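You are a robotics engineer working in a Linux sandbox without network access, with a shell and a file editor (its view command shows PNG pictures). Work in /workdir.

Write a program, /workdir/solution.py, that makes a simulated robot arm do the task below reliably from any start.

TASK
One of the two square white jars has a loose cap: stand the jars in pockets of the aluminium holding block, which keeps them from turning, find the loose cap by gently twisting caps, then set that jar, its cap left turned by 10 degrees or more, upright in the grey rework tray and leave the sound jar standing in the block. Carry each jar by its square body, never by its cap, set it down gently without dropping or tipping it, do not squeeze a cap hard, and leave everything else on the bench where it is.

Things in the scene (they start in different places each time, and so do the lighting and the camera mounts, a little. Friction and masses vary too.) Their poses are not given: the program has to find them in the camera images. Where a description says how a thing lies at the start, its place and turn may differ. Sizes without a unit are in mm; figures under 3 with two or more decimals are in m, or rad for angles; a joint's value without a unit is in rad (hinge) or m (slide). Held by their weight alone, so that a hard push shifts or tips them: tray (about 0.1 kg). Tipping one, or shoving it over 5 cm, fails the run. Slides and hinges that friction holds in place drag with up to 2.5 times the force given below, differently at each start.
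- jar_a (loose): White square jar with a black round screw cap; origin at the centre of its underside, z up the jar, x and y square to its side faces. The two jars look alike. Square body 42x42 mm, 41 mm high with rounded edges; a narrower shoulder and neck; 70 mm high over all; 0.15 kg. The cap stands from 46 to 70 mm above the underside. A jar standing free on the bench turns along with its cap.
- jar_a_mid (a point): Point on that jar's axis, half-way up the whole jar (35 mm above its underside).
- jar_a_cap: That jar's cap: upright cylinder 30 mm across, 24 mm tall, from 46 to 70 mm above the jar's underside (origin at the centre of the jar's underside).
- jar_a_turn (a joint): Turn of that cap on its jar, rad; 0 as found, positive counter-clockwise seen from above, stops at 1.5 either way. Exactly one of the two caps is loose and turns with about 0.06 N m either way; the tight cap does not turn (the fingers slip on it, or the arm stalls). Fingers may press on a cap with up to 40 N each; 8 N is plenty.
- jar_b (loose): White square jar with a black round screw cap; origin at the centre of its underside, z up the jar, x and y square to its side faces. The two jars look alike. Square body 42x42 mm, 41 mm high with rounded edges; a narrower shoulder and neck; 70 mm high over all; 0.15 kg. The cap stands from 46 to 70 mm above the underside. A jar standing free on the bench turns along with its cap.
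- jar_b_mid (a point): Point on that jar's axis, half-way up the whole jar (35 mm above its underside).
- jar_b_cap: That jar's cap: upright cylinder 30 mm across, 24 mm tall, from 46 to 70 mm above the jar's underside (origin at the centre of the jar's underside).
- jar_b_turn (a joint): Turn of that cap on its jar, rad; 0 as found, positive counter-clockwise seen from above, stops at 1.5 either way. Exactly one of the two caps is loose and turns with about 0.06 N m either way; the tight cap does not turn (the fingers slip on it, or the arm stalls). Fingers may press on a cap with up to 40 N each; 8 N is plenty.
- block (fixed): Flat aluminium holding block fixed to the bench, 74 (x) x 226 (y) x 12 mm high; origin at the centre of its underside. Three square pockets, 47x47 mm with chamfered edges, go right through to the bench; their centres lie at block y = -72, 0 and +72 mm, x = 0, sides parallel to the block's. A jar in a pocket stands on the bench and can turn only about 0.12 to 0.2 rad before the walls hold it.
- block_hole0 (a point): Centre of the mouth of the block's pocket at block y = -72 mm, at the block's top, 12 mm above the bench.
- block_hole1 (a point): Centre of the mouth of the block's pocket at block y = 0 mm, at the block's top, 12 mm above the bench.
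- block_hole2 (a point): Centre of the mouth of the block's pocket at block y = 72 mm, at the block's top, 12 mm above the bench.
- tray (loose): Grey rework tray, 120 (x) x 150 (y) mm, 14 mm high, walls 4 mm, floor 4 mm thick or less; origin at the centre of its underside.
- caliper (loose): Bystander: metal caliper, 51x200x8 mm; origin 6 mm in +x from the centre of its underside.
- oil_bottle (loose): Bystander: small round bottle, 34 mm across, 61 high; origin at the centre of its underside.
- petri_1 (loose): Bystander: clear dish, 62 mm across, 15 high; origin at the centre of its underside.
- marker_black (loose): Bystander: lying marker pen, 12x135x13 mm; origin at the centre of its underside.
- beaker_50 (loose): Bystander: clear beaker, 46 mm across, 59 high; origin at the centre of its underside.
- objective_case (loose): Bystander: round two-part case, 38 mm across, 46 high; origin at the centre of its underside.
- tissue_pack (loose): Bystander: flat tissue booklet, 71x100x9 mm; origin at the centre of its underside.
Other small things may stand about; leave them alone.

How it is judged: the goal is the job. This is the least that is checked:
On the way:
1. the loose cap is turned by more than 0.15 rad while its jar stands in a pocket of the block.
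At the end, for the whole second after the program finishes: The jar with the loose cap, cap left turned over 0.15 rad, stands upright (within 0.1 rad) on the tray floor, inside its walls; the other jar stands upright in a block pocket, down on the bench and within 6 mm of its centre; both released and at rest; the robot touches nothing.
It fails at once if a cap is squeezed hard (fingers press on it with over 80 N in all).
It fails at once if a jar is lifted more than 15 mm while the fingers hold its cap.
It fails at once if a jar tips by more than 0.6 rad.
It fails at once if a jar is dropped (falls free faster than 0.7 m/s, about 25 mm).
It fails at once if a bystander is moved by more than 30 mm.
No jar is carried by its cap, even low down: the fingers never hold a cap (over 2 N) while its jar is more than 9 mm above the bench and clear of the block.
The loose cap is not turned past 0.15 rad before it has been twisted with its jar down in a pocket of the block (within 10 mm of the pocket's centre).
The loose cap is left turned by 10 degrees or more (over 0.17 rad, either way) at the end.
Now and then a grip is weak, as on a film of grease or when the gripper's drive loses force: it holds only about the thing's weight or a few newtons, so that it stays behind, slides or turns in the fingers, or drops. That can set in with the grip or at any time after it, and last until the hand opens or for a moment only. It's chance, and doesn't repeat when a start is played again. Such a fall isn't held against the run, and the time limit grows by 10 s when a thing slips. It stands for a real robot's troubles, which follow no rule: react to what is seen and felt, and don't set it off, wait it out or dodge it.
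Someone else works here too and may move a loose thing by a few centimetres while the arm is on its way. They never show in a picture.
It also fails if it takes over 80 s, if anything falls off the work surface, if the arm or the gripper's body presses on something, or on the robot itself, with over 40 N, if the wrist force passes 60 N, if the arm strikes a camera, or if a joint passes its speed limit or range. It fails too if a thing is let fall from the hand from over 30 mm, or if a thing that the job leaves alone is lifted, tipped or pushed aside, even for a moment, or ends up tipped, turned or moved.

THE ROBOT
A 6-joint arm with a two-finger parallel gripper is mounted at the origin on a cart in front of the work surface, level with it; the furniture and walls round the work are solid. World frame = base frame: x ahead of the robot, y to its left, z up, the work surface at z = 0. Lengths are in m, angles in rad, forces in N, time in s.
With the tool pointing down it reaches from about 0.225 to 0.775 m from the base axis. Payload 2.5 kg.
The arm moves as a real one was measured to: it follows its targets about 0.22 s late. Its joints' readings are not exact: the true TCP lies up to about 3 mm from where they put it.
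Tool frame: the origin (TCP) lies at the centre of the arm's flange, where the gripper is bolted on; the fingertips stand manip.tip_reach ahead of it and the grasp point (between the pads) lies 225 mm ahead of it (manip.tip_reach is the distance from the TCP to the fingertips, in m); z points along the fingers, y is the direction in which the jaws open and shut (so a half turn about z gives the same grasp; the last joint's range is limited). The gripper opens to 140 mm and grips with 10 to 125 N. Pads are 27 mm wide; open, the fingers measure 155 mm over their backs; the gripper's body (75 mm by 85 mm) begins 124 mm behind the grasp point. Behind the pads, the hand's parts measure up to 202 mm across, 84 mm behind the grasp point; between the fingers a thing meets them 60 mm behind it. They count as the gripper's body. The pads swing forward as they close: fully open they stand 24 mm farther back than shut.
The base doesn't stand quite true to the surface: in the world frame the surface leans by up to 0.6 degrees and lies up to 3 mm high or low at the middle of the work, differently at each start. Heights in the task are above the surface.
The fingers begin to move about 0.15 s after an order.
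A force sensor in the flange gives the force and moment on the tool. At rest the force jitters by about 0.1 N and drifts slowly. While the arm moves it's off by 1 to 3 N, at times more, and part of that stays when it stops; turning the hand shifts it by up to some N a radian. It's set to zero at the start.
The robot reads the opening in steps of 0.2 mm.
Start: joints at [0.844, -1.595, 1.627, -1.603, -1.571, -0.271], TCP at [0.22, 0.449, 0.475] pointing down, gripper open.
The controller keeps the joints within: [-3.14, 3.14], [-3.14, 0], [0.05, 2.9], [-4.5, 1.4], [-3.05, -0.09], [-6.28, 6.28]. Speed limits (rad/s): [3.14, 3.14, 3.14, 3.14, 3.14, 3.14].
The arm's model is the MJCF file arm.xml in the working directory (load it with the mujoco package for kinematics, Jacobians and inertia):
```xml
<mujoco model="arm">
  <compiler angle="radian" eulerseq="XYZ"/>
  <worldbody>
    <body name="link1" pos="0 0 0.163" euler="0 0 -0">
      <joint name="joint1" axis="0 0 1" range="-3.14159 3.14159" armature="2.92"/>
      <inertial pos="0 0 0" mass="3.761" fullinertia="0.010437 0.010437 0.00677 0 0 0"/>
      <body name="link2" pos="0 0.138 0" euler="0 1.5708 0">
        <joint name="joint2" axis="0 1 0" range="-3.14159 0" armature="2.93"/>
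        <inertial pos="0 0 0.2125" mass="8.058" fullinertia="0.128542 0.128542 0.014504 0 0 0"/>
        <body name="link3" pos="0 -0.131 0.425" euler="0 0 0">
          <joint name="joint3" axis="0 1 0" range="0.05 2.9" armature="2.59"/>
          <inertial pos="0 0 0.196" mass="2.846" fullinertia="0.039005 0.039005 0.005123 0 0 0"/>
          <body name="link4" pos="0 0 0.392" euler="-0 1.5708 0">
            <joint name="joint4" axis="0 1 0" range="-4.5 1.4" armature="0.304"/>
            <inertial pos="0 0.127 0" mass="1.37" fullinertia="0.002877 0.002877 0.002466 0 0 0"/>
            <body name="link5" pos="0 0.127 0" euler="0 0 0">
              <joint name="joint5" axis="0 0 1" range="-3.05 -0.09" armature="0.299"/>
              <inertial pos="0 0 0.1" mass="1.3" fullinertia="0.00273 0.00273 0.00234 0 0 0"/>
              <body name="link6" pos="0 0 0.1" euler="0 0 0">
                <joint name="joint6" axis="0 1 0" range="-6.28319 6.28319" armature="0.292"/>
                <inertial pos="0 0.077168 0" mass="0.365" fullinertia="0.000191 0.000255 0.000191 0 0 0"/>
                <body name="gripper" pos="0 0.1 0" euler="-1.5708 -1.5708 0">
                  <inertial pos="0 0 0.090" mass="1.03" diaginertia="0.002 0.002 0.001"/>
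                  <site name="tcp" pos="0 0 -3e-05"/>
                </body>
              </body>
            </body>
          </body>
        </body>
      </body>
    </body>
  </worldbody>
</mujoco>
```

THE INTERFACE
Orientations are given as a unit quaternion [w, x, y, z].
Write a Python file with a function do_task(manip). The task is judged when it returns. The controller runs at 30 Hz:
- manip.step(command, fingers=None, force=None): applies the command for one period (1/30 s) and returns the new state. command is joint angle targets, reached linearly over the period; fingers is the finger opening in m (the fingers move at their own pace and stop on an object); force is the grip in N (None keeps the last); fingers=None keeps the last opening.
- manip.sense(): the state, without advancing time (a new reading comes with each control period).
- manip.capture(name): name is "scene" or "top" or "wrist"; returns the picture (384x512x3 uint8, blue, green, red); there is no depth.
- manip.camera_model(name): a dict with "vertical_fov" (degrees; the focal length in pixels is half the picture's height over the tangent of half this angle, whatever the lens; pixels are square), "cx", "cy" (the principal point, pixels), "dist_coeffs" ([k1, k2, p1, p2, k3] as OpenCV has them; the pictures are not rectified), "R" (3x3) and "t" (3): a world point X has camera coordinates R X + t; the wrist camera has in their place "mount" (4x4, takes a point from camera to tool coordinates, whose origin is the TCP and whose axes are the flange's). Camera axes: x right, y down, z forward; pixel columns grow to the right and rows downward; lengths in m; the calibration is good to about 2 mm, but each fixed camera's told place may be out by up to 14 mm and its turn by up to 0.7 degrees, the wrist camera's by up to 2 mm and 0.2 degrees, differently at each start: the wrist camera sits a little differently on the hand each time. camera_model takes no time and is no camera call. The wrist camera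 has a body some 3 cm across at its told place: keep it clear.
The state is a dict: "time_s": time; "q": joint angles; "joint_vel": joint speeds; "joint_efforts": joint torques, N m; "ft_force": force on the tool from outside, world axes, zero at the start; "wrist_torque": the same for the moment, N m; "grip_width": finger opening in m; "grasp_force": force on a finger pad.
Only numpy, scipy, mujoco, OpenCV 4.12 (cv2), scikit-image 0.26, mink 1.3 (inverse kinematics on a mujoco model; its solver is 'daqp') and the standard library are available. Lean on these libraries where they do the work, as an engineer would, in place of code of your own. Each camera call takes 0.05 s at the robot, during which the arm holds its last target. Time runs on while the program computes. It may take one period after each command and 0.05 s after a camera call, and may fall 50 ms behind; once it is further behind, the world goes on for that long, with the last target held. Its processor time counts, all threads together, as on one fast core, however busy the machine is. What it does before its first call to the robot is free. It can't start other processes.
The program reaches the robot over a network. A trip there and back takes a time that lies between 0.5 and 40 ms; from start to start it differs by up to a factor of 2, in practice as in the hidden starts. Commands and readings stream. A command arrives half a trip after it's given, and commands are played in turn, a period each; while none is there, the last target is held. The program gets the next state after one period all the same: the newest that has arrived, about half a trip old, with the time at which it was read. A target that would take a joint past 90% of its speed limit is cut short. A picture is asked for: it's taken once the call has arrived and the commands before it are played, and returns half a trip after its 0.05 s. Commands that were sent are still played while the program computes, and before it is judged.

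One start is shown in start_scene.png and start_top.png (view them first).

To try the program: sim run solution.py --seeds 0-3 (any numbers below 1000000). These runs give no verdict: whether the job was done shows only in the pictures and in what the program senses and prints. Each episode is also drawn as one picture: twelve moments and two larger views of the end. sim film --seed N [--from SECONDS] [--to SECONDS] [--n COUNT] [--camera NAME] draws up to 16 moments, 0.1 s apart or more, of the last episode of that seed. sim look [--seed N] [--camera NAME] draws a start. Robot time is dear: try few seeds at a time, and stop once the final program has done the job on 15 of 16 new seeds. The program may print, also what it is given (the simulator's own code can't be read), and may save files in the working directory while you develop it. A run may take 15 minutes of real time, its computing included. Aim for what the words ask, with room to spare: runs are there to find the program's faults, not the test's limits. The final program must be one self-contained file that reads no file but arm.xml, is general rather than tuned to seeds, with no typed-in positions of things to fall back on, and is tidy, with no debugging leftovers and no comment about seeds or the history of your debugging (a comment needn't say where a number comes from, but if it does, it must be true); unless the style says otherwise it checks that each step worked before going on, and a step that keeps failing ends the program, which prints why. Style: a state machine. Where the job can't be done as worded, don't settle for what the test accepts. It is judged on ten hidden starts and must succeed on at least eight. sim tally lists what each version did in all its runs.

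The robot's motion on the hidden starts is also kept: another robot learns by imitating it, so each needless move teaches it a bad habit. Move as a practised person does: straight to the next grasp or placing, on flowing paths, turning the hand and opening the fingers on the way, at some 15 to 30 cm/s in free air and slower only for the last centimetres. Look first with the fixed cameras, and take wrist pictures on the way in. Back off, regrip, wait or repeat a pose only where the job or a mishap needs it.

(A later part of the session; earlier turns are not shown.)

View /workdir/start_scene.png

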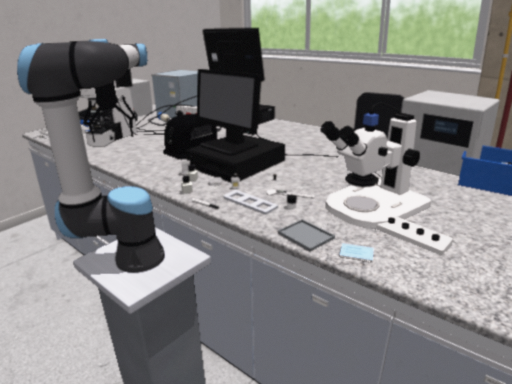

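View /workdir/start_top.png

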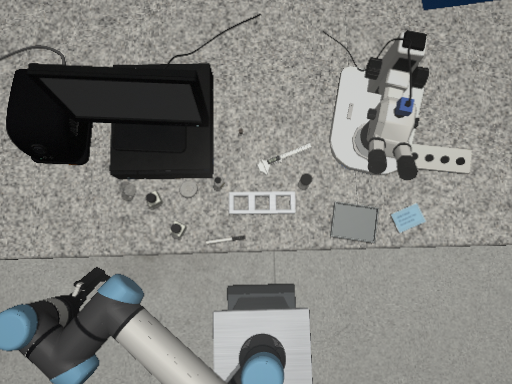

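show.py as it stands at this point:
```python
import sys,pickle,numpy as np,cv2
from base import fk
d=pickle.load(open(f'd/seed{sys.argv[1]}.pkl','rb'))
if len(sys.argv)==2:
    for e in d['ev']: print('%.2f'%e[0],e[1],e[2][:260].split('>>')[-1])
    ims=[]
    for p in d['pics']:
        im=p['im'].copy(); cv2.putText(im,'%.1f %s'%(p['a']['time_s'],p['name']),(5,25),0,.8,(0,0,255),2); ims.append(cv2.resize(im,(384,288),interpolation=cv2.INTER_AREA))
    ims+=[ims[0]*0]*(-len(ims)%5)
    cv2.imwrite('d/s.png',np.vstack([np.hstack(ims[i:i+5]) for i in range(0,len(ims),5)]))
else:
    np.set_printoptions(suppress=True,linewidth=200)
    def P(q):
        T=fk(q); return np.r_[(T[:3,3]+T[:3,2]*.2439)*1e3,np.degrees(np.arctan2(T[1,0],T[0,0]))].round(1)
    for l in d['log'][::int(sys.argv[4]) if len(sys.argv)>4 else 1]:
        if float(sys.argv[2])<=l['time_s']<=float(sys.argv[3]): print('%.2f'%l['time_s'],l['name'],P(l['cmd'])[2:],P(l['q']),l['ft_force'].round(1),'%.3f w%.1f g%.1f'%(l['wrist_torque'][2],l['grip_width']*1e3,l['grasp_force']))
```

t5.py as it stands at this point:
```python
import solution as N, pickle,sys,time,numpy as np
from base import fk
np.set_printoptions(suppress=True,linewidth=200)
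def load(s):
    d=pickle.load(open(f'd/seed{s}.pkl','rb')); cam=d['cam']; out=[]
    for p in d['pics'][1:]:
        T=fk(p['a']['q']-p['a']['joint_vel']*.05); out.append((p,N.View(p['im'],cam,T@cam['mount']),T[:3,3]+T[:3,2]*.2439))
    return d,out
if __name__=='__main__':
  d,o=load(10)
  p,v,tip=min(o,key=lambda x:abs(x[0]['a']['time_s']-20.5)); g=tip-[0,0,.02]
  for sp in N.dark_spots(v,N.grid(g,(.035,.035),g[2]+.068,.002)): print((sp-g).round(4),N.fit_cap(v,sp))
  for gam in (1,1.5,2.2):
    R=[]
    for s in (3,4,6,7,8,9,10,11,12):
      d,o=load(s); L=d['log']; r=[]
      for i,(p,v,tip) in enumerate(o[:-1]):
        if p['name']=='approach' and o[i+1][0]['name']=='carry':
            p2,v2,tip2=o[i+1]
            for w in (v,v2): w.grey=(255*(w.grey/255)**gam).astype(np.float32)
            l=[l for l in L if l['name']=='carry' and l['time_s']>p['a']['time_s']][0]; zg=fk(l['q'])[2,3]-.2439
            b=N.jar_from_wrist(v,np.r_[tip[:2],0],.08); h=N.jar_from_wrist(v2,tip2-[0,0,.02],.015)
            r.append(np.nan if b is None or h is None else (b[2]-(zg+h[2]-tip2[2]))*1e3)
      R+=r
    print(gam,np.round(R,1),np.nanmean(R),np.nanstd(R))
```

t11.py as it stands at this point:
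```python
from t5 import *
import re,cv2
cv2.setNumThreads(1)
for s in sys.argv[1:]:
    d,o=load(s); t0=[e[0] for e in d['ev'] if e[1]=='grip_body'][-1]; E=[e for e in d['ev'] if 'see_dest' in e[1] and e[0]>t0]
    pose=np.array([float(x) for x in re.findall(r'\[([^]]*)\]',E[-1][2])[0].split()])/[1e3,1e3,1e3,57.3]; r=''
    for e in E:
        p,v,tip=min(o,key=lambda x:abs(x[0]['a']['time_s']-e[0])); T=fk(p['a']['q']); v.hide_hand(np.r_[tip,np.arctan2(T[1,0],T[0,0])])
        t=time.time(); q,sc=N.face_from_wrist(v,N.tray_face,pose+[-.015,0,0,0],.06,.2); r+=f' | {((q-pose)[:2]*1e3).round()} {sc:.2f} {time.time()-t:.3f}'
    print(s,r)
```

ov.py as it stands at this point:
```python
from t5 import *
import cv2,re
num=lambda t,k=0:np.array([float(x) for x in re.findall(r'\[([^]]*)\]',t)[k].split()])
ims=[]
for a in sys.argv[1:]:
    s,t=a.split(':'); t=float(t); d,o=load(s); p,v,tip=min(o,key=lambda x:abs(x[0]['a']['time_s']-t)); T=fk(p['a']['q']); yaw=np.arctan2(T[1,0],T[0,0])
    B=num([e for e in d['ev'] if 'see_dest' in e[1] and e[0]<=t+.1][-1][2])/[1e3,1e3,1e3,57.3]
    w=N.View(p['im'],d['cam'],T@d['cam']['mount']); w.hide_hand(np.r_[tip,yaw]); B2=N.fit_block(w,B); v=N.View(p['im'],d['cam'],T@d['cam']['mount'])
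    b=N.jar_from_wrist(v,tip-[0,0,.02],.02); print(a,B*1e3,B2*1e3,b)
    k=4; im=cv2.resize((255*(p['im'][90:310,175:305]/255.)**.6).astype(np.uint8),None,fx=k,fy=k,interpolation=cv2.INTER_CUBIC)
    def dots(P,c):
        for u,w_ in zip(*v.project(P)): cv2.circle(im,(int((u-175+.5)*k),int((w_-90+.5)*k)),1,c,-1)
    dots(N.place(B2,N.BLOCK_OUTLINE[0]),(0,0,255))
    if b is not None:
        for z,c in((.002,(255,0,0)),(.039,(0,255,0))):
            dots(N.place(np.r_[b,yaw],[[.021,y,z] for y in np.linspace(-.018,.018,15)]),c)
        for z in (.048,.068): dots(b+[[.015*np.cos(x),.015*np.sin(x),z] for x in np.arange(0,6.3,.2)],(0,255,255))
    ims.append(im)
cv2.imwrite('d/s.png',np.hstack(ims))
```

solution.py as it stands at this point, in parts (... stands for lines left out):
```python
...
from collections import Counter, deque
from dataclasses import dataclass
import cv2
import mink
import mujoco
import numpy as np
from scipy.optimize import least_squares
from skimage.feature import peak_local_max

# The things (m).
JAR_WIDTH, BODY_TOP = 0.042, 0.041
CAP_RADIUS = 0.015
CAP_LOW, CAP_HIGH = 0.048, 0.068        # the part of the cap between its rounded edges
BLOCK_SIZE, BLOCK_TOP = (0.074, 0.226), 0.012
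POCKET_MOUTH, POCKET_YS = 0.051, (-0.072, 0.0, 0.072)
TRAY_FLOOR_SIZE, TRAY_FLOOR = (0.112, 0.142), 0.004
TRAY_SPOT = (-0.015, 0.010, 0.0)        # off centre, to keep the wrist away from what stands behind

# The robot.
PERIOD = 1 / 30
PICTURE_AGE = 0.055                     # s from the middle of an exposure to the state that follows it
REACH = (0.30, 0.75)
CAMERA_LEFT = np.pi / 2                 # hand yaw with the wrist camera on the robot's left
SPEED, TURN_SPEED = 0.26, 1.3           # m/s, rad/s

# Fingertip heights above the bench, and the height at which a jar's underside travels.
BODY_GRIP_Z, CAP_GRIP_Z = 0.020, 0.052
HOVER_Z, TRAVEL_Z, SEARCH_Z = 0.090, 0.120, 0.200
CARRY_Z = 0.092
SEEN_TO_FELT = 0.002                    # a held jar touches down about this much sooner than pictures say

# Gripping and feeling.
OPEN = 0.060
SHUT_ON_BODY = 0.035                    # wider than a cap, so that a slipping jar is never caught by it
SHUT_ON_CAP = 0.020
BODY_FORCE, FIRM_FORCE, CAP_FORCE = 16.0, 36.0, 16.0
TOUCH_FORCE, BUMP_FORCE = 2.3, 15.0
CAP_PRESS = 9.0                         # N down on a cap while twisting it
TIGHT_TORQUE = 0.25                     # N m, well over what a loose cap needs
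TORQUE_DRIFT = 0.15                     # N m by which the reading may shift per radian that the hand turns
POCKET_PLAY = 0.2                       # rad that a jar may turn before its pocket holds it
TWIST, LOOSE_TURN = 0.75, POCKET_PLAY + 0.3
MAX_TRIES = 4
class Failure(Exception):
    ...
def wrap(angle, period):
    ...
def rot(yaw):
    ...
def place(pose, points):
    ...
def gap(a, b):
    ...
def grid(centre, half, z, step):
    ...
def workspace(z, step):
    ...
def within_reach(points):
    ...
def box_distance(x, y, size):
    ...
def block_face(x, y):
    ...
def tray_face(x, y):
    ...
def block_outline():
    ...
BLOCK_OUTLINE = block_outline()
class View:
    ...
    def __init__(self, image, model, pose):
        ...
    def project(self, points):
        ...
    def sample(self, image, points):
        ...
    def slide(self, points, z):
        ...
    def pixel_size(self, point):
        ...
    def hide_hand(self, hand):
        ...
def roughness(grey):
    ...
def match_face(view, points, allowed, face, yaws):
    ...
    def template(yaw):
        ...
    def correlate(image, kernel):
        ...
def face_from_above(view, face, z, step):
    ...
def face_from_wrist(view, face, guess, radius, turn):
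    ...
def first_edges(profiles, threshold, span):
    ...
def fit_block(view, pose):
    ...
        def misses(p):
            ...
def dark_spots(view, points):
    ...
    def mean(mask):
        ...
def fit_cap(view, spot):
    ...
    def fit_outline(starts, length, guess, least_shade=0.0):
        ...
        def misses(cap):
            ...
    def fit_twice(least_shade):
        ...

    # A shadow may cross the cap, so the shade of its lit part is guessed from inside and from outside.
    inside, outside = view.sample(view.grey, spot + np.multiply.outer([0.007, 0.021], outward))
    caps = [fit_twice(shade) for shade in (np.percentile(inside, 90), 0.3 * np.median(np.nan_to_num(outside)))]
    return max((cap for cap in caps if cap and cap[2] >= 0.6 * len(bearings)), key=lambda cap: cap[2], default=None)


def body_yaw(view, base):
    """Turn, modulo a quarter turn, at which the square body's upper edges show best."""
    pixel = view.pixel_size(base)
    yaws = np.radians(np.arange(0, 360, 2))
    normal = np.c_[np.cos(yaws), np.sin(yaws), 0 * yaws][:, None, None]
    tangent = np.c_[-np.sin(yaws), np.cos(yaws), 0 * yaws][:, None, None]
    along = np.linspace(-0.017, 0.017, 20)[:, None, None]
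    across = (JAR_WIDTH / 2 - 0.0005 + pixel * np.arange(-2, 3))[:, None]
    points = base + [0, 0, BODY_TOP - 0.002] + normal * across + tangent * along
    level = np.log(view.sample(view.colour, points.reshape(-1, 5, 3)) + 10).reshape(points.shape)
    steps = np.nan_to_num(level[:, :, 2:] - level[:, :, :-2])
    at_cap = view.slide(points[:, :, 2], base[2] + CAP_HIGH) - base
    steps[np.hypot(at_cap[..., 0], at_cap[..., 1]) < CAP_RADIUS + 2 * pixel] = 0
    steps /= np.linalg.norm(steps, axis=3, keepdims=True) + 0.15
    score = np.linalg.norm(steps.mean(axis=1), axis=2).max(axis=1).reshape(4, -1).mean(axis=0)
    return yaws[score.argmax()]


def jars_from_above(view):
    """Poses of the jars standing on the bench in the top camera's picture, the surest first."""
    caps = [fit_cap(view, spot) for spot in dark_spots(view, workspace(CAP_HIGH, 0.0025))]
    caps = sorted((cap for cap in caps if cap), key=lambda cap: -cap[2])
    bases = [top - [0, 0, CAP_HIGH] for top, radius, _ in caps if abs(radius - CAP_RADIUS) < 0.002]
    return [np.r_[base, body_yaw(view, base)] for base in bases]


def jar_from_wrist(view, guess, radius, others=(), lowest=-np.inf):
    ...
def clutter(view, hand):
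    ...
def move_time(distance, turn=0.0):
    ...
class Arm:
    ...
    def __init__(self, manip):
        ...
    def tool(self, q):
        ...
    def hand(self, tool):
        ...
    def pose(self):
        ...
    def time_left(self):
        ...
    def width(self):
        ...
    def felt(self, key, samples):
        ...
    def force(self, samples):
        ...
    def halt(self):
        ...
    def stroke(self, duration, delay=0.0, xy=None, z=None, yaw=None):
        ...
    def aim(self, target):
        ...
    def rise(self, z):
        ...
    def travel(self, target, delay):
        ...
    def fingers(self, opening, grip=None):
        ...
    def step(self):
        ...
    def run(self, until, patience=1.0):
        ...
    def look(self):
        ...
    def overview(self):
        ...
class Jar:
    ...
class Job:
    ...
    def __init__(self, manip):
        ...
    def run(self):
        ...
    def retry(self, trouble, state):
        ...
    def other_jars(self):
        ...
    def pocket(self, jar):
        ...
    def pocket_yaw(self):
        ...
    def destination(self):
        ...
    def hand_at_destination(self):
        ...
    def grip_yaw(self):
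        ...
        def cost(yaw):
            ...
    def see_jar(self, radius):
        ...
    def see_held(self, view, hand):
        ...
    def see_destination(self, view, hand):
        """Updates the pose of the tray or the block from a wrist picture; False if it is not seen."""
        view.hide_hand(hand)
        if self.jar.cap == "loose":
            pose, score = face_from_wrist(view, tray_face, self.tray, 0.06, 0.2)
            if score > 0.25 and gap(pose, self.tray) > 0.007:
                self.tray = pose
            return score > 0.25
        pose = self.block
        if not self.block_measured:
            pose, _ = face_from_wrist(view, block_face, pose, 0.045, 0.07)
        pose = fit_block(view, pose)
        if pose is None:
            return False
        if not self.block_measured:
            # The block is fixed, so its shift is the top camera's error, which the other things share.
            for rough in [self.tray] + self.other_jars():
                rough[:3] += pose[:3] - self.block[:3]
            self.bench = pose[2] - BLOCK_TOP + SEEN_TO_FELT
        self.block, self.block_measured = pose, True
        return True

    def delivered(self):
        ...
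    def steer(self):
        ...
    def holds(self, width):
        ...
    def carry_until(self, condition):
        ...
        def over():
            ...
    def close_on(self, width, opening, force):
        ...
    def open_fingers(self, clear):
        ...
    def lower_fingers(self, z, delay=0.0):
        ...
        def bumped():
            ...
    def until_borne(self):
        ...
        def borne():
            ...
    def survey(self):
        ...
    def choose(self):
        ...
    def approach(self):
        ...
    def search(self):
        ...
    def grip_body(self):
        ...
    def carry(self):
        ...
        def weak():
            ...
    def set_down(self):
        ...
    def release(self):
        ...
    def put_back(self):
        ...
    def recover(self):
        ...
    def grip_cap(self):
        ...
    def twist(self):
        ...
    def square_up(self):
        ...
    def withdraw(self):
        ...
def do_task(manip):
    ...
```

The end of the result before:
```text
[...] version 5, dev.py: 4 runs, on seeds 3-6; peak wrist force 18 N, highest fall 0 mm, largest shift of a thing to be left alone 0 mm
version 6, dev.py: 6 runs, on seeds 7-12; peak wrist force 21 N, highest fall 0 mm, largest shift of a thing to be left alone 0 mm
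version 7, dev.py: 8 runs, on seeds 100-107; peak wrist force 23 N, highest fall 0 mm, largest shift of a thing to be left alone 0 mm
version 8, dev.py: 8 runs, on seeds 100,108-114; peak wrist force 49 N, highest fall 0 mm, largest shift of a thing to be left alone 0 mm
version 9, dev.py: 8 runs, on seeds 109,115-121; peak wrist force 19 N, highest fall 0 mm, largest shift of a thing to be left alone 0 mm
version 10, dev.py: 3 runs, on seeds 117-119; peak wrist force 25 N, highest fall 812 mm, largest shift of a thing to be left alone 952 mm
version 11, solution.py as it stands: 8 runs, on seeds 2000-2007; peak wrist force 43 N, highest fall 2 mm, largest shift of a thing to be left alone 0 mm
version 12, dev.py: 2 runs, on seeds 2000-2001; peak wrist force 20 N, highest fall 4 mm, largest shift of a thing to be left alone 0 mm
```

```bash
cd /workdir && cat -n solution.py | sed -n 900,960p; python show.py 2001 | head -40
```

```text
   900	                break
   901	            if turn > TWIST - 0.08:
   902	                break
   903	        if jar.twisted > LOOSE_TURN:
   904	            jar.cap, jar.delivered = "loose", False
   905	        self.open_fingers(2 * CAP_RADIUS + 0.004)
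   906	        if jar.cap == "untested":
   907	            return self.retry("the fingers slid on the cap", self.grip_cap)
   908	        print(f"{arm.state['time_s']:.1f} s: the cap in pocket {jar.pocket} is {jar.cap}")
   909	        if jar.cap == "tight":
   910	            return self.choose
   911	        return self.square_up
   912	
   913	    def square_up(self):
   914	        """Turns the open hand back square to the body, which may have turned a little with its cap."""
   915	        arm = self.arm
   916	        arm.aim(np.r_[self.jar.pose[:3], self.pocket_yaw() + POCKET_PLAY / 4])
   917	        self.open_fingers(OPEN - 0.003)
   918	        if not (self.see_jar(0.01) and self.steer()):
   919	            return self.retry("the jar is not square in its pocket", self.approach)
   920	        arm.run(lambda: arm.time_left < 0.4)
   921	        return self.grip_body
   922	
   923	    def withdraw(self):
   924	        """Lifts the hand clear of the jar."""
   925	        arm = self.arm
   926	        arm.rise(self.jar.pose[2] + HOVER_Z + 0.01)
   927	        arm.run(lambda: arm.time_left == 0, 0.1)
   928	        print("done: the jar with the loose cap is in the tray, and the sound one is in the block")
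   929	        return None
   930	
   931	
   932	def do_task(manip):
   933	    cv2.setNumThreads(1)
   934	    try:
   935	        Job(manip).run()
   936	    except Failure as failure:
   937	        print(f"stopped: {failure}")
0.00 survey 
0.00    survey  [array([463.5, 441.1,   0. ,  88. ]), array([436.3, 271.5,   0. ,   0. ])] [495.  54.  12.  15.] [ 430. -215.    4.   10.]
0.00 choose 
0.00 approach 
1.61    see_jar True [464.5 430.8  -5.   76. ] hand [417.  443.6 141.1  86. ] goal [463.5 441.1  90.   88. ]
2.00    see_jar True [464.8 430.9  -5.   78. ] hand [460.6 437.2  99.8  83.1] goal [464.5 430.8  90.   76. ]
2.00 grip_body 
3.07 carry 
3.42    see_held True [ -0.   0. -22.]
5.37    see_held True [ -0.1  -0.  -22.1]
5.37    see_destination True [493.8  38.2   6.3  14.8] hand [510.   23.8 107.8 104.6]
5.37 set_down 
5.98    see_held True [ -0.1   0.  -22.3]
5.98    see_destination True [493.9  39.1   7.1  14.7] hand [512.4 -29.8  72.9 104.8]
6.95    until_borne 0.0018217656129465472 [-4.6 -1.1 11. ]
6.95 release 
7.20    see_jar True [512.4 -30.7  -1.6  14. ] hand [512.2 -30.5  20.2 104.8] goal [512.1 -30.5  20.4 104.8]
7.20 choose 
7.20 approach 
8.89    see_jar True [436.7 261.4  -6.8  86. ] hand [447.  215.2 109.1  90.7] goal [435.  255.6  84.3  90. ]
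9.21    see_jar True [436.6 260.8  -6.5  82. ] hand [437.3 252.1  94.5  88.7] goal [436.7 261.4  84.3  86. ]
9.21 grip_body 
10.21 carry 
10.56    see_held True [  0.6  -0.1 -18.6]
11.74    see_held True [  0.2   0.1 -19.6]
11.74    see_destination True [494.4  38.1   5.1  15.1] hand [486.   72.9 106.5 103.4]
11.74 set_down 
12.30    see_held True [  0.3   0.1 -19.2]
12.30    see_destination True [493.7  39.4   5.4  14.6] hand [494.6  38.4  74.9 105.1]
12.90    until_borne 0.010734609012484714 [-1.5 -0.9  4.9]
12.95    see_held True [  0.4   0.1 -19.7]
12.95 set_down 
13.17    see_held True [  0.8  -0.1 -20.6]
13.17    see_destination True [493.9  39.4   8.2  14.7] hand [493.6  39.2  26.4 104.7]
13.80    until_borne 0.008389298961831798 [-3.8  1.2 12.8]
13.85    see_held True [  0.8  -0.  -21.9]
13.85 release 
14.10    see_jar False [493.9  39.4  -1.8  14.7] hand [494.1  38.8  25.7 104.7] goal [494.1  38.7  27.2 104.7]
14.10 recover 
14.24    see_jar True [490.6  50.5  -6.8  12. ] hand [494.1  38.7  26.7 104.7] goal [494.1  38.8  25.7 104.7]
```

```bash
cd /workdir && cat > t11.py <<'E'
from t5 import *
import glob,re
def skew(view, base, yaw):
    pixel=view.pixel_size(base)
    turns=np.radians(np.arange(-10,10.1,1))
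    along,across=np.meshgrid(np.linspace(-.015,.015,24),N.JAR_WIDTH/2+pixel*np.arange(-5,5.1,.5),indexing='ij')
    out=[]
    for z in (0.002,0.039):
        local=np.dstack([across,along,np.full_like(along,z)])
        sc=[]
        for t in turns:
            lv=np.log(view.sample(view.colour,N.place(np.r_[base,yaw+t],local))+10)
            st=np.nan_to_num(lv[:,2:]-lv[:,:-2]); st/=np.linalg.norm(st,axis=2,keepdims=True)+.15
            sc.append(np.linalg.norm(st.mean(0),axis=1).max())
        out.append((round(np.degrees(turns[np.argmax(sc)])),round(float(max(sc)),2)))
    return out
for f in sorted(glob.glob('d/seed*.pkl')):
    s=re.findall(r'\d+',f)[0]
    d,o=load(s); line=[];last=None
    for p,v,tip in o:
        if p['name'] in('carry','set_down') and abs(p['a']['grip_width']-.042)<.003:
            T=fk(p['a']['q']-p['a']['joint_vel']*.05); yaw=np.arctan2(T[1,0],T[0,0])
            b=N.jar_from_wrist(v,tip-[0,0,.02],.015)
            if b is None: continue
            if last is None or p['a']['time_s']-last>2.4 or (p['name']=='carry' and ln=='set_down'): print('\n',s,'w%.1f'%(p['a']['grip_width']*1e3),end=' ')
            last=p['a']['time_s']; ln=p['name']; print(*skew(v,b,yaw),end=' | ')
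E
python t11.py; python ov.py 2001:12.3 2001:5.98 12:6
```

View /workdir/d/s.png

```text

 1 w41.5 (6, 0.32) (-2, 0.46) | (-7, 0.26) (0, 0.47) | (-6, 0.25) (-1, 0.47) | 
 1 w41.6 (0, 0.17) (-1, 0.46) | (1, 0.52) (-2, 0.46) | (5, 0.26) (-1, 0.46) | 
 1 w41.8 (-1, 0.35) (2, 0.45) | (-3, 0.38) (2, 0.47) | (3, 0.44) (3, 0.46) | 
 10 w41.8 (8, 0.27) (2, 0.45) | (-4, 0.34) (1, 0.44) | (2, 0.35) (2, 0.44) | 
 10 w41.3 (0, 0.53) (1, 0.45) | (0, 0.44) (1, 0.44) | (0, 0.37) (0, 0.44) | 
 10 w42.7 (-4, 0.44) (5, 0.43) | (-6, 0.43) (4, 0.43) | (-2, 0.46) (4, 0.45) | (-2, 0.44) (5, 0.44) | (-3, 0.44) (4, 0.44) | (0, 0.43) (5, 0.43) | 
 100 w41.2 (0, 0.69) (-1, 0.69) | (-1, 0.77) (0, 0.68) | (0, 0.66) (0, 0.68) | 
 100 w41.2 (0, 0.71) (0, 0.7) | (-1, 0.71) (0, 0.69) | (0, 0.56) (0, 0.68) | 
 100 w42.1 (-3, 0.68) (-2, 0.67) | (-10, 0.44) (-3, 0.71) | (-10, 0.55) (-4, 0.72) | 
 101 w41.2 (0, 0.48) (1, 0.64) | (1, 0.61) (0, 0.58) | (1, 0.38) (0, 0.58) | 
 101 w41.2 (0, 0.71) (0, 0.73) | (-4, 0.52) (-1, 0.57) | (8, 0.3) (0, 0.58) | 
 101 w42.5 (-9, 0.34) (-4, 0.58) | (-1, 0.21) (-4, 0.57) | (-3, 0.28) (-4, 0.58) | 
 102 w41.3 (0, 0.3) (0, 0.62) | (10, 0.37) (0, 0.62) | (10, 0.27) (0, 0.62) | 
 102 w41.5 (1, 0.65) (2, 0.66) | (-3, 0.43) (1, 0.61) | (2, 0.3) (1, 0.6) | 
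 102 w42.7 (-9, 0.59) (-5, 0.6) | (-4, 0.2) (-4, 0.66) | (-4, 0.22) (-7, 0.6) | 
 103 w41.2 (-1, 0.57) (-1, 0.73) | (-2, 0.61) (1, 0.7) | (-1, 0.63) (-1, 0.7) | 
 103 w41.2 (-1, 0.67) (0, 0.7) | (5, 0.59) (1, 0.7) | (-1, 0.63) (0, 0.7) | 
 103 w43.1 (-6, 0.69) (-6, 0.69) | (-6, 0.64) (-5, 0.72) | (-5, 0.7) (-5, 0.7) | 
 104 w41.2 (0, 0.63) (0, 0.55) | (-9, 0.29) (0, 0.33) | (-1, 0.39) (1, 0.32) | 
 104 w41.3 (0, 0.59) (-1, 0.53) | (-2, 0.41) (1, 0.34) | (0, 0.49) (0, 0.34) | 
 104 w42.5 (-3, 0.49) (-5, 0.32) | (-2, 0.6) (-2, 0.33) | (-4, 0.62) (-3, 0.34) | 
 105 w41.3 (0, 0.69) (0, 0.74) | (-1, 0.64) (0, 0.73) | (-1, 0.68) (-1, 0.73) | 
 105 w41.2 (0, 0.71) (-2, 0.68) | (4, 0.65) (0, 0.73) | (-1, 0.7) (1, 0.74) | 
 105 w43.1 (-5, 0.69) (-5, 0.72) | (-4, 0.64) (-5, 0.73) | (-4, 0.72) (-5, 0.73) | 
 106 w41.2 (-8, 0.26) (-1, 0.52) | (0, 0.58) (-1, 0.43) | (2, 0.3) (1, 0.42) | 
 106 w41.2 (-7, 0.18) (-1, 0.51) | (8, 0.18) (0, 0.48) | (2, 0.27) (0, 0.44) | 
 106 w42.2 (-5, 0.35) (-5, 0.42) | (-3, 0.47) (-4, 0.44) | (-3, 0.4) (-3, 0.58) | 
 107 w41.0 (0, 0.36) (0, 0.65) | (0, 0.4) (0, 0.67) | (-1, 0.77) (0, 0.75) | (-9, 0.61) (0, 0.77) | 
 107 w41.2 (0, 0.46) (1, 0.68) | (-1, 0.73) (-1, 0.76) | (-1, 0.63) (1, 0.76) | 
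 107 w42.8 (-4, 0.75) (-4, 0.77) | (-5, 0.65) (-4, 0.77) | (-5, 0.58) (-4, 0.77) | 
 108 w41.2 (0, 0.49) (0, 0.67) | (-1, 0.74) (-1, 0.66) | (0, 0.59) (-1, 0.66) | 
 108 w41.2 (0, 0.5) (0, 0.66) | (0, 0.68) (1, 0.63) | (0, 0.53) (0, 0.63) | 
 108 w42.1 (-3, 0.51) (-4, 0.63) | (-3, 0.32) (-3, 0.62) | (-2, 0.32) (-4, 0.62) | 
 109 w41.2 (-1, 0.68) (0, 0.73) | (0, 0.68) (2, 0.53) | (2, 0.42) (0, 0.5) | 
 109 w41.2 (2, 0.69) (0, 0.74) | (-3, 0.52) (-1, 0.54) | (4, 0.58) (-1, 0.62) | 
 109 w41.3 (-1, 0.67) (0, 0.58) | (-1, 0.23) (-2, 0.55) | (-2, 0.21) (-1, 0.55) | 
 11 w41.3 (-8, 0.21) (0, 0.58) | (0, 0.35) (0, 0.56) | (9, 0.17) (0, 0.57) | 
 11 w41.3 (4, 0.17) (0, 0.43) | (4, 0.15) (0, 0.41) | (10, 0.17) (0, 0.57) | (-5, 0.26) (0, 0.58) | (8, 0.26) (1, 0.58) | 
 11 w41.3 (0, 0.65) (0, 0.59) | (0, 0.56) (0, 0.57) | (0, 0.56) (0, 0.57) | (0, 0.55) (0, 0.56) | 
 110 w41.2 (0, 0.53) (0, 0.38) | (1, 0.3) (0, 0.46) | (-2, 0.68) (0, 0.45) | 
 110 w41.3 (2, 0.38) (0, 0.34) | (9, 0.24) (0, 0.46) | (0, 0.67) (0, 0.45) | 
 110 w42.1 (-3, 0.76) (-3, 0.47) | (-3, 0.64) (-3, 0.34) | (-2, 0.64) (-3, 0.36) | 
 111 w41.2 (4, 0.18) (0, 0.51) | (0, 0.74) (1, 0.64) | (-2, 0.4) (0, 0.64) | 
 111 w41.2 (-1, 0.18) (1, 0.5) | (0, 0.71) (-1, 0.44) | (-6, 0.43) (1, 0.49) | (-4, 0.46) (-1, 0.63) | 
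 111 w42.2 (-6, 0.46) (-3, 0.62) | (-2, 0.31) (-3, 0.59) | (-3, 0.31) (-3, 0.59) | 
 112 w41.3 (1, 0.58) (0, 0.65) | (0, 0.57) (0, 0.65) | (0, 0.48) (0, 0.64) | 
 112 w41.2 (0, 0.52) (0, 0.62) | (0, 0.43) (0, 0.64) | (0, 0.6) (0, 0.64) | 
 112 w43.3 (-6, 0.7) (-5, 0.63) | (0, 0.22) (-5, 0.62) | (-5, 0.17) (-5, 0.61) | 
 113 w41.2 (0, 0.45) (0, 0.66) | (-4, 0.49) (0, 0.66) | (1, 0.37) (0, 0.66) | 
 113 w41.2 (-2, 0.4) (0, 0.66) | (3, 0.6) (0, 0.66) | (0, 0.44) (0, 0.66) | 
 113 w43.3 (-6, 0.5) (-5, 0.65) | (-5, 0.2) (-6, 0.65) | (-6, 0.2) (-6, 0.64) | 
 114 w40.9 (0, 0.77) (0, 0.75) | (-1, 0.67) (0, 0.74) | (-4, 0.71) (0, 0.72) | (3, 0.61) (1, 0.73) | 
 114 w41.3 (1, 0.65) (0, 0.73) | (8, 0.59) (0, 0.74) | (-2, 0.69) (0, 0.74) | 
 114 w42.4 (-4, 0.68) (-3, 0.72) | (-8, 0.65) (-3, 0.71) | (-2, 0.66) (-2, 0.71) | 
 115 w41.3 (1, 0.56) (1, 0.69) | (4, 0.57) (0, 0.69) | (0, 0.58) (0, 0.71) | 
 115 w41.3 (0, 0.68) (0, 0.75) | (0, 0.62) (0, 0.69) | (-2, 0.48) (1, 0.69) | 
 115 w41.2 (-1, 0.68) (0, 0.71) | (-3, 0.39) (-1, 0.74) | (1, 0.64) (0, 0.75) | 
 116 w41.5 (0, 0.44) (1, 0.65) | (2, 0.53) (0, 0.64) | (8, 0.3) (1, 0.63) | 
 116 w41.3 (0, 0.34) (0, 0.62) | (-1, 0.66) (0, 0.62) | (0, 0.57) (0, 0.63) | 
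 116 w41.2 (-1, 0.42) (0, 0.63) | (1, 0.28) (0, 0.63) | (0, 0.36) (0, 0.63) | 
 117 w41.3 (-9, 0.16) (0, 0.53) | 
 117 w41.2 (-2, 0.26) (1, 0.54) | (-5, 0.24) (1, 0.54) | (-1, 0.61) (0, 0.55) | 
 117 w41.8 (10, 0.13) (-1, 0.51) | (0, 0.67) (-1, 0.54) | (-3, 0.61) (-2, 0.54) | 
 118 w41.2 (0, 0.67) (0, 0.7) | 
 119 w41.2 (1, 0.6) (0, 0.72) | 
 12 w41.3 (-5, 0.32) (1, 0.62) | (0, 0.54) (0, 0.64) | (0, 0.52) (0, 0.64) | 
 12 w41.9 (3, 0.5) (2, 0.64) | (4, 0.54) (2, 0.64) | (3, 0.48) (2, 0.64) | 
 12 w41.3 (0, 0.43) (0, 0.65) | (-1, 0.38) (1, 0.64) | (3, 0.2) (1, 0.64) | (-1, 0.2) (1, 0.64) | 
 120 w41.3 (1, 0.55) (0, 0.66) | (0, 0.7) (0, 0.64) | (5, 0.28) (0, 0.64) | 
 120 w41.3 (-3, 0.47) (0, 0.66) | (-10, 0.3) (0, 0.64) | (0, 0.32) (1, 0.63) | 
 120 w41.3 (-10, 0.54) (-1, 0.62) | (1, 0.31) (0, 0.65) | (-9, 0.18) (-1, 0.66) | (-6, 0.28) (-2, 0.64) | 
 121 w41.2 (0, 0.4) (0, 0.62) | (2, 0.62) (-1, 0.64) | (3, 0.57) (0, 0.58) | 
 121 w41.2 (0, 0.41) (0, 0.63) | (0, 0.62) (0, 0.66) | (3, 0.37) (0, 0.65) | 
 121 w41.2 (1, 0.47) (0, 0.65) | (-4, 0.45) (0, 0.43) | (-3, 0.54) (0, 0.43) | 
 2 w41.3 (0, 0.7) (0, 0.72) | (0, 0.42) (0, 0.63) | (0, 0.41) (0, 0.64) | 
 2 w41.6 (-2, 0.28) (-1, 0.46) | 
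 2 w41.3 (-1, 0.3) (0, 0.45) | (-2, 0.33) (0, 0.6) | (-1, 0.29) (0, 0.59) | 
 2 w41.6 (0, 0.68) (1, 0.62) | (2, 0.33) (1, 0.6) | (1, 0.34) (1, 0.6) | (0, 0.34) (1, 0.6) | 
 2000 w41.2 (10, 0.33) (0, 0.34) | (-4, 0.13) (0, 0.32) | (-10, 0.15) (1, 0.31) | 
 2000 w41.2 (-9, 0.22) (1, 0.34) | (-1, 0.35) (0, 0.33) | (-6, 0.16) (0, 0.28) | 
 2000 w41.2 (-10, 0.5) (-1, 0.26) | (0, 0.4) (0, 0.37) | (0, 0.38) (0, 0.37) | 
 2001 w41.2 (-1, 0.48) (0, 0.7) | (-10, 0.32) (-1, 0.7) | (-10, 0.28) (0, 0.68) | 
 2001 w42.1 (2, 0.59) (3, 0.71) | (-4, 0.22) (2, 0.7) | (8, 0.29) (2, 0.67) | (0, 0.62) (1, 0.69) | (-6, 0.64) (0, 0.72) | (-3, 0.62) (0, 0.72) | 
 3 w41.2 (0, 0.6) (-1, 0.27) | (1, 0.13) (0, 0.28) | (0, 0.53) (2, 0.27) | 
 3 w41.2 (-1, 0.48) (1, 0.27) | (0, 0.61) (0, 0.27) | (-1, 0.52) (1, 0.28) | 
 3 w41.6 (2, 0.45) (2, 0.26) | (1, 0.62) (2, 0.26) | (2, 0.63) (2, 0.25) | (1, 0.62) (0, 0.25) | 
 4 w41.8 (2, 0.58) (-1, 0.69) | (-3, 0.51) (-1, 0.63) | (10, 0.28) (-1, 0.63) | 
 4 w41.3 (-10, 0.61) (0, 0.68) | (3, 0.47) (1, 0.63) | (4, 0.36) (0, 0.63) | 
 4 w41.3 (-10, 0.59) (0, 0.61) | (5, 0.37) (1, 0.63) | (0, 0.29) (1, 0.63) | 
 5 w41.3 (0, 0.57) (-1, 0.68) | 
 6 w41.2 (0, 0.32) (0, 0.63) | (0, 0.73) (1, 0.72) | (-1, 0.44) (0, 0.71) | 
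 6 w41.2 (10, 0.34) (-1, 0.63) | (0, 0.52) (0, 0.68) | (-9, 0.31) (0, 0.69) | 
 6 w41.0 (0, 0.67) (0, 0.7) | (-10, 0.23) (0, 0.71) | (-6, 0.21) (0, 0.72) | 
 7 w41.3 (1, 0.45) (1, 0.59) | (5, 0.32) (0, 0.57) | (1, 0.51) (1, 0.57) | 
 7 w41.2 (0, 0.43) (1, 0.58) | (3, 0.36) (0, 0.56) | (-1, 0.54) (0, 0.57) | 
 7 w41.5 (-9, 0.47) (1, 0.56) | (-1, 0.68) (2, 0.45) | (-1, 0.67) (2, 0.41) | (1, 0.71) (1, 0.42) | 
 8 w41.3 (1, 0.65) (1, 0.69) | (1, 0.67) (0, 0.74) | (3, 0.62) (0, 0.73) | 
 8 w41.3 (0, 0.69) (0, 0.73) | (8, 0.56) (0, 0.73) | (-1, 0.63) (0, 0.72) | 
 8 w41.9 (3, 0.62) (2, 0.73) | (3, 0.22) (2, 0.58) | (1, 0.22) (2, 0.58) | (1, 0.23) (2, 0.58) | (2, 0.28) (2, 0.58) | 
 9 w41.3 (-2, 0.44) (1, 0.58) | (-1, 0.59) (1, 0.73) | (0, 0.46) (0, 0.72) | 
 9 w41.3 (0, 0.67) (1, 0.68) | (2, 0.52) (0, 0.74) | (-1, 0.52) (0, 0.74) | 
 9 w41.2 (0, 0.6) (0, 0.72) | (0, 0.52) (-1, 0.72) | (-1, 0.46) (0, 0.69) | 2001:12.3 [493.7         39.4          5.4        254.79930192] [493.7244896   39.06443546  -1.60778406 255.78336518] [0.4945226  0.03834962 0.05502583]
2001:5.98 [493.9         39.1          7.1        256.54450262] [493.77574195  38.33096488  -0.05760305 257.09867677] [ 0.51245194 -0.03034177  0.04976283]
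12:6 [ 513.7         48.6         14.6       -178.0104712] [ 513.64517973   48.31686967    7.43325907 -178.17359748] [ 0.50159038 -0.02133328  0.06118501]
```

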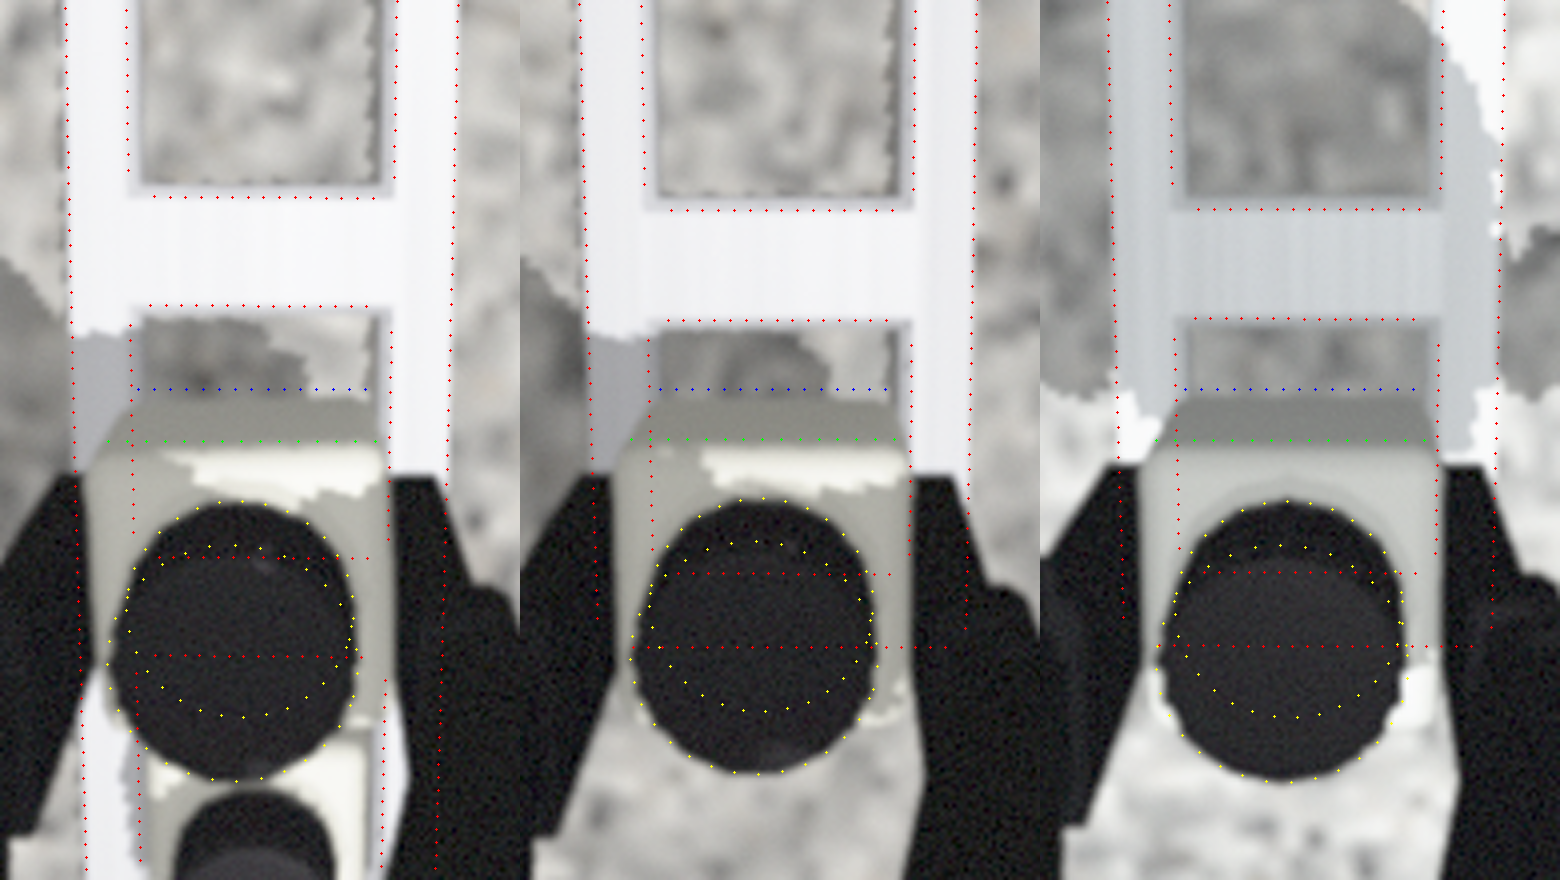

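```bash
cd /workdir && cp solution.py v11.py && cat > e1.py <<'E'
from ed import *
rep("CAP_RADIUS = 0.015\n","CAP_RADIUS = 0.01512                    # over its ribs\n")
rep("SEEN_TO_FELT = 0.002                    # a held jar touches down about this much sooner than pictures say\n","")
rep("pose[2] - BLOCK_TOP + SEEN_TO_FELT","pose[2] - BLOCK_TOP")
rep("TOUCH_FORCE, BUMP_FORCE = 2.3, 15.0","TOUCH_FORCE, BRUSH_FORCE, BUMP_FORCE = 2.3, 9.0, 15.0\nRIM_Z = 0.006                           # a jar that is stopped this far above its place has met a rim")
between("def body_yaw(","def jars_from_above(",'''def edge_strength(view, base, yaws):
    """How well an upper edge of the square body shows on the side that faces each of the yaws."""
    pixel = view.pixel_size(base)
    normal = np.c_[np.cos(yaws), np.sin(yaws), 0 * yaws][:, None, None]
    tangent = np.c_[-np.sin(yaws), np.cos(yaws), 0 * yaws][:, None, None]
    along = np.linspace(-0.017, 0.017, 20)[:, None, None]
    across = (JAR_WIDTH / 2 - 0.0005 + pixel * np.arange(-2, 3))[:, None]
    points = base + [0, 0, BODY_TOP - 0.002] + normal * across + tangent * along
    level = np.log(view.sample(view.colour, points.reshape(-1, 5, 3)) + 10).reshape(points.shape)
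    steps = np.nan_to_num(level[:, :, 2:] - level[:, :, :-2])
    at_cap = view.slide(points[:, :, 2], base[2] + CAP_HIGH) - base
    steps[np.hypot(at_cap[..., 0], at_cap[..., 1]) < CAP_RADIUS + 2 * pixel] = 0
    steps /= np.linalg.norm(steps, axis=3, keepdims=True) + 0.15
    return np.linalg.norm(steps.mean(axis=1), axis=2).max(axis=1)


def body_yaw(view, base):
    """Turn, modulo a quarter turn, at which the body's four upper edges show best."""
    yaws = np.radians(np.arange(0, 360, 2))
    return yaws[edge_strength(view, base, yaws).reshape(4, -1).mean(axis=0).argmax()]


def skew_in_hand(view, base, hand):
    """Turn of a held jar between the pads, from the edge that faces the camera."""
    turns = np.radians(np.arange(-9, 10))
    strength = edge_strength(view, base, hand[3] + turns)
    return np.average(turns, weights=np.maximum(strength - 0.85 * strength.max(), 1e-9))


''')
save()
E
cat ed.py; python e1.py; cat > t12.py <<'E'
from t5 import *
import glob,re
Z=[]
for f in sorted(glob.glob('d/seed*.pkl')):
    s=re.findall(r'\d+',f)[0]
    d,o=load(s); last=None
    for p,v,tip in o:
        if p['name'] in('carry','set_down') and abs(p['a']['grip_width']-.042)<.003:
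            T=fk(p['a']['q']-p['a']['joint_vel']*.05); yaw=np.arctan2(T[1,0],T[0,0])
            b=N.jar_from_wrist(v,tip-[0,0,.02],.015)
            if b is None: continue
            if last is None or p['a']['time_s']-last>2.4 or (p['name']=='carry' and ln=='set_down'): Z.append([p['a']['grip_width']*1e3,s])
            last=p['a']['time_s']; ln=p['name']; Z[-1].append(round(float(np.degrees(N.skew_in_hand(v,b,np.r_[tip,yaw]))),1))
for z in sorted(Z,key=lambda z:z[0]): print('%.1f'%z[0],z[1:],end='; ')
E
python t12.py
```

```text
s=open('solution.py').read()
def rep(a,b):
    global s
    assert s.count(a)==1,(s.count(a),a); s=s.replace(a,b)
def between(a,b,new):
    global s
    i=s.index(a); j=s.index(b,i); s=s[:i]+new+s[j:]
def save(): open('solution.py','w').write(s)
40.9 ['114', 0.1, 0.5, 0.7, 0.3]; 41.0 ['107', 0.2, -0.3, -0.3, 0.0]; 41.0 ['6', 0.1, 0.0, -0.4]; 41.2 ['100', -0.2, -0.2, -0.2]; 41.2 ['100', -0.1, -0.1, 0.0]; 41.2 ['101', 0.3, 0.2, 0.1]; 41.2 ['101', -0.5, -0.0, -0.3]; 41.2 ['103', -0.4, -0.3, -0.6]; 41.2 ['103', 0.0, 0.0, -0.1]; 41.2 ['104', 0.6, -0.1, 0.1]; 41.2 ['105', -1.3, 0.3, 0.2]; 41.2 ['106', -0.7, -0.4, -0.5]; 41.2 ['106', -0.0, -0.5, -0.2]; 41.2 ['107', 0.2, -0.1, 0.6]; 41.2 ['108', -0.3, -0.2, -0.4]; 41.2 ['108', -0.1, 0.0, -0.0]; 41.2 ['109', 0.8, 0.2, -0.0]; 41.2 ['109', -0.2, -2.0, -1.7]; 41.2 ['110', -0.1, 0.2, 0.2]; 41.2 ['111', -0.1, 0.0, 0.1]; 41.2 ['111', -0.1, -1.4, -0.8, 0.0]; 41.2 ['112', 0.1, 0.0, 0.0]; 41.2 ['113', -0.3, -0.3, -0.3]; 41.2 ['113', -0.1, -0.0, -0.1]; 41.2 ['115', 0.5, -0.2, -0.3]; 41.2 ['116', -0.2, -0.2, -0.2]; 41.2 ['117', 0.2, 0.2, 0.4]; 41.2 ['118', 0.0]; 41.2 ['119', 0.0]; 41.2 ['121', -0.3, -0.3, -0.8]; 41.2 ['121', 0.0, 0.0, 0.0]; 41.2 ['121', -0.3, -0.2, -0.3]; 41.2 ['2000', -0.0, -0.4, -0.2]; 41.2 ['2000', -0.9, -0.8, -0.8]; 41.2 ['2000', -0.6, -0.4, -0.7]; 41.2 ['2001', -0.2, -1.3, -1.1]; 41.2 ['3', 0.1, 0.0, -0.2]; 41.2 ['3', 0.3, 0.6, 0.1]; 41.2 ['6', 0.1, 0.3, -0.2]; 41.2 ['6', -0.0, 0.0, 0.0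]; 41.2 ['7', 0.9, 0.2, 0.3]; 41.2 ['9', -0.1, -0.4, -0.0]; 41.3 ['10', 0.5, 0.4, 0.4]; 41.3 ['102', 0.1, 0.3, 0.1]; 41.3 ['104', -0.2, 0.4, 0.2]; 41.3 ['105', -0.7, -0.5, -0.4]; 41.3 ['109', -0.9, -0.8, -0.8]; 41.3 ['11', -0.2, -0.1, -0.1]; 41.3 ['11', -0.2, -0.2, -0.0, -0.0, -0.0]; 41.3 ['11', -0.0, 0.1, 0.0, 0.1]; 41.3 ['110', 0.1, 0.2, 0.3]; 41.3 ['112', -0.2, -0.1, -0.1]; 41.3 ['114', 0.1, 0.1, -0.0]; 41.3 ['115', 0.5, 0.8, 0.6]; 41.3 ['115', -0.3, 1.0, 0.9]; 41.3 ['116', -0.5, -0.5, -0.5]; 41.3 ['117', -0.2]; 41.3 ['12', 0.4, -0.2, -0.3]; 41.3 ['12', 0.4, 0.4, 0.4, 0.4]; 41.3 ['120', -0.1, -0.0, -0.2]; 41.3 ['120', 0.1, 0.3, 0.2]; 41.3 ['120', -0.7, -0.7, -1.1, -1.0]; 41.3 ['2', -0.0, -0.0, -0.0]; 41.3 ['2', -0.1, -0.1, -0.0]; 41.3 ['4', 1.0, 0.8, 0.5]; 41.3 ['4', 1.3, 0.9, 1.1]; 41.3 ['5', -0.3]; 41.3 ['7', 0.3, 0.4, 0.2]; 41.3 ['8', 1.4, -0.1, -0.5]; 41.3 ['8', 1.0, -0.1, -0.1]; 41.3 ['9', 0.2, 0.1, 0.1]; 41.3 ['9', 0.5, 0.5, 0.3]; 41.5 ['1', -0.8, -0.9, -0.8]; 41.5 ['102', 1.7, 1.6, 1.4]; 41.5 ['116', 1.1, 1.1, 1.1]; 41.5 ['7', 1.5, 1.6, 1.7, 0.9]; 41.6 ['1', -1.3, -1.4, -1.4]; 41.6 ['2', -0.1]; 41.6 ['2', 1.3, 1.4, 1.3, 1.3]; 41.6 ['3', 1.5, 1.5, 1.2, 1.3]; 41.8 ['1', 2.0, 2.1, 2.1]; 41.8 ['10', 1.8, 1.8, 1.8]; 41.8 ['117', -1.5, -1.5, -1.5]; 41.8 ['4', -1.3, -1.3, -0.9]; 41.9 ['12', 2.1, 2.1, 2.1]; 41.9 ['8', 2.3, 2.4, 2.4, 2.4, 2.3]; 42.1 ['100', -2.9, -3.0, -3.1]; 42.1 ['108', -3.2, -3.0, -3.2]; 42.1 ['110', -2.6, -2.6, -2.6]; 42.1 ['2001', 2.5, 1.9, 1.7, 1.6, 0.5, 0.2]; 42.2 ['106', -3.6, -3.1, -4.1]; 42.2 ['111', -3.3, -3.4, -3.4]; 42.4 ['114', -3.1, -3.2, -3.3]; 42.5 ['101', -4.0, -4.0, -4.0]; 42.5 ['104', -4.0, -3.8, -3.6]; 42.7 ['10', 4.2, 3.7, 3.7, 3.7, 3.7, 3.7]; 42.7 ['102', -4.0, -3.7, -3.7]; 42.8 ['107', -3.9, -4.0, -3.9]; 43.1 ['103', -5.1, -4.5, -4.8]; 43.1 ['105', -4.6, -4.5, -4.7]; 43.3 ['112', -5.1, -5.3, -5.3]; 43.3 ['113', -4.9, -4.9, -5.0];
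```

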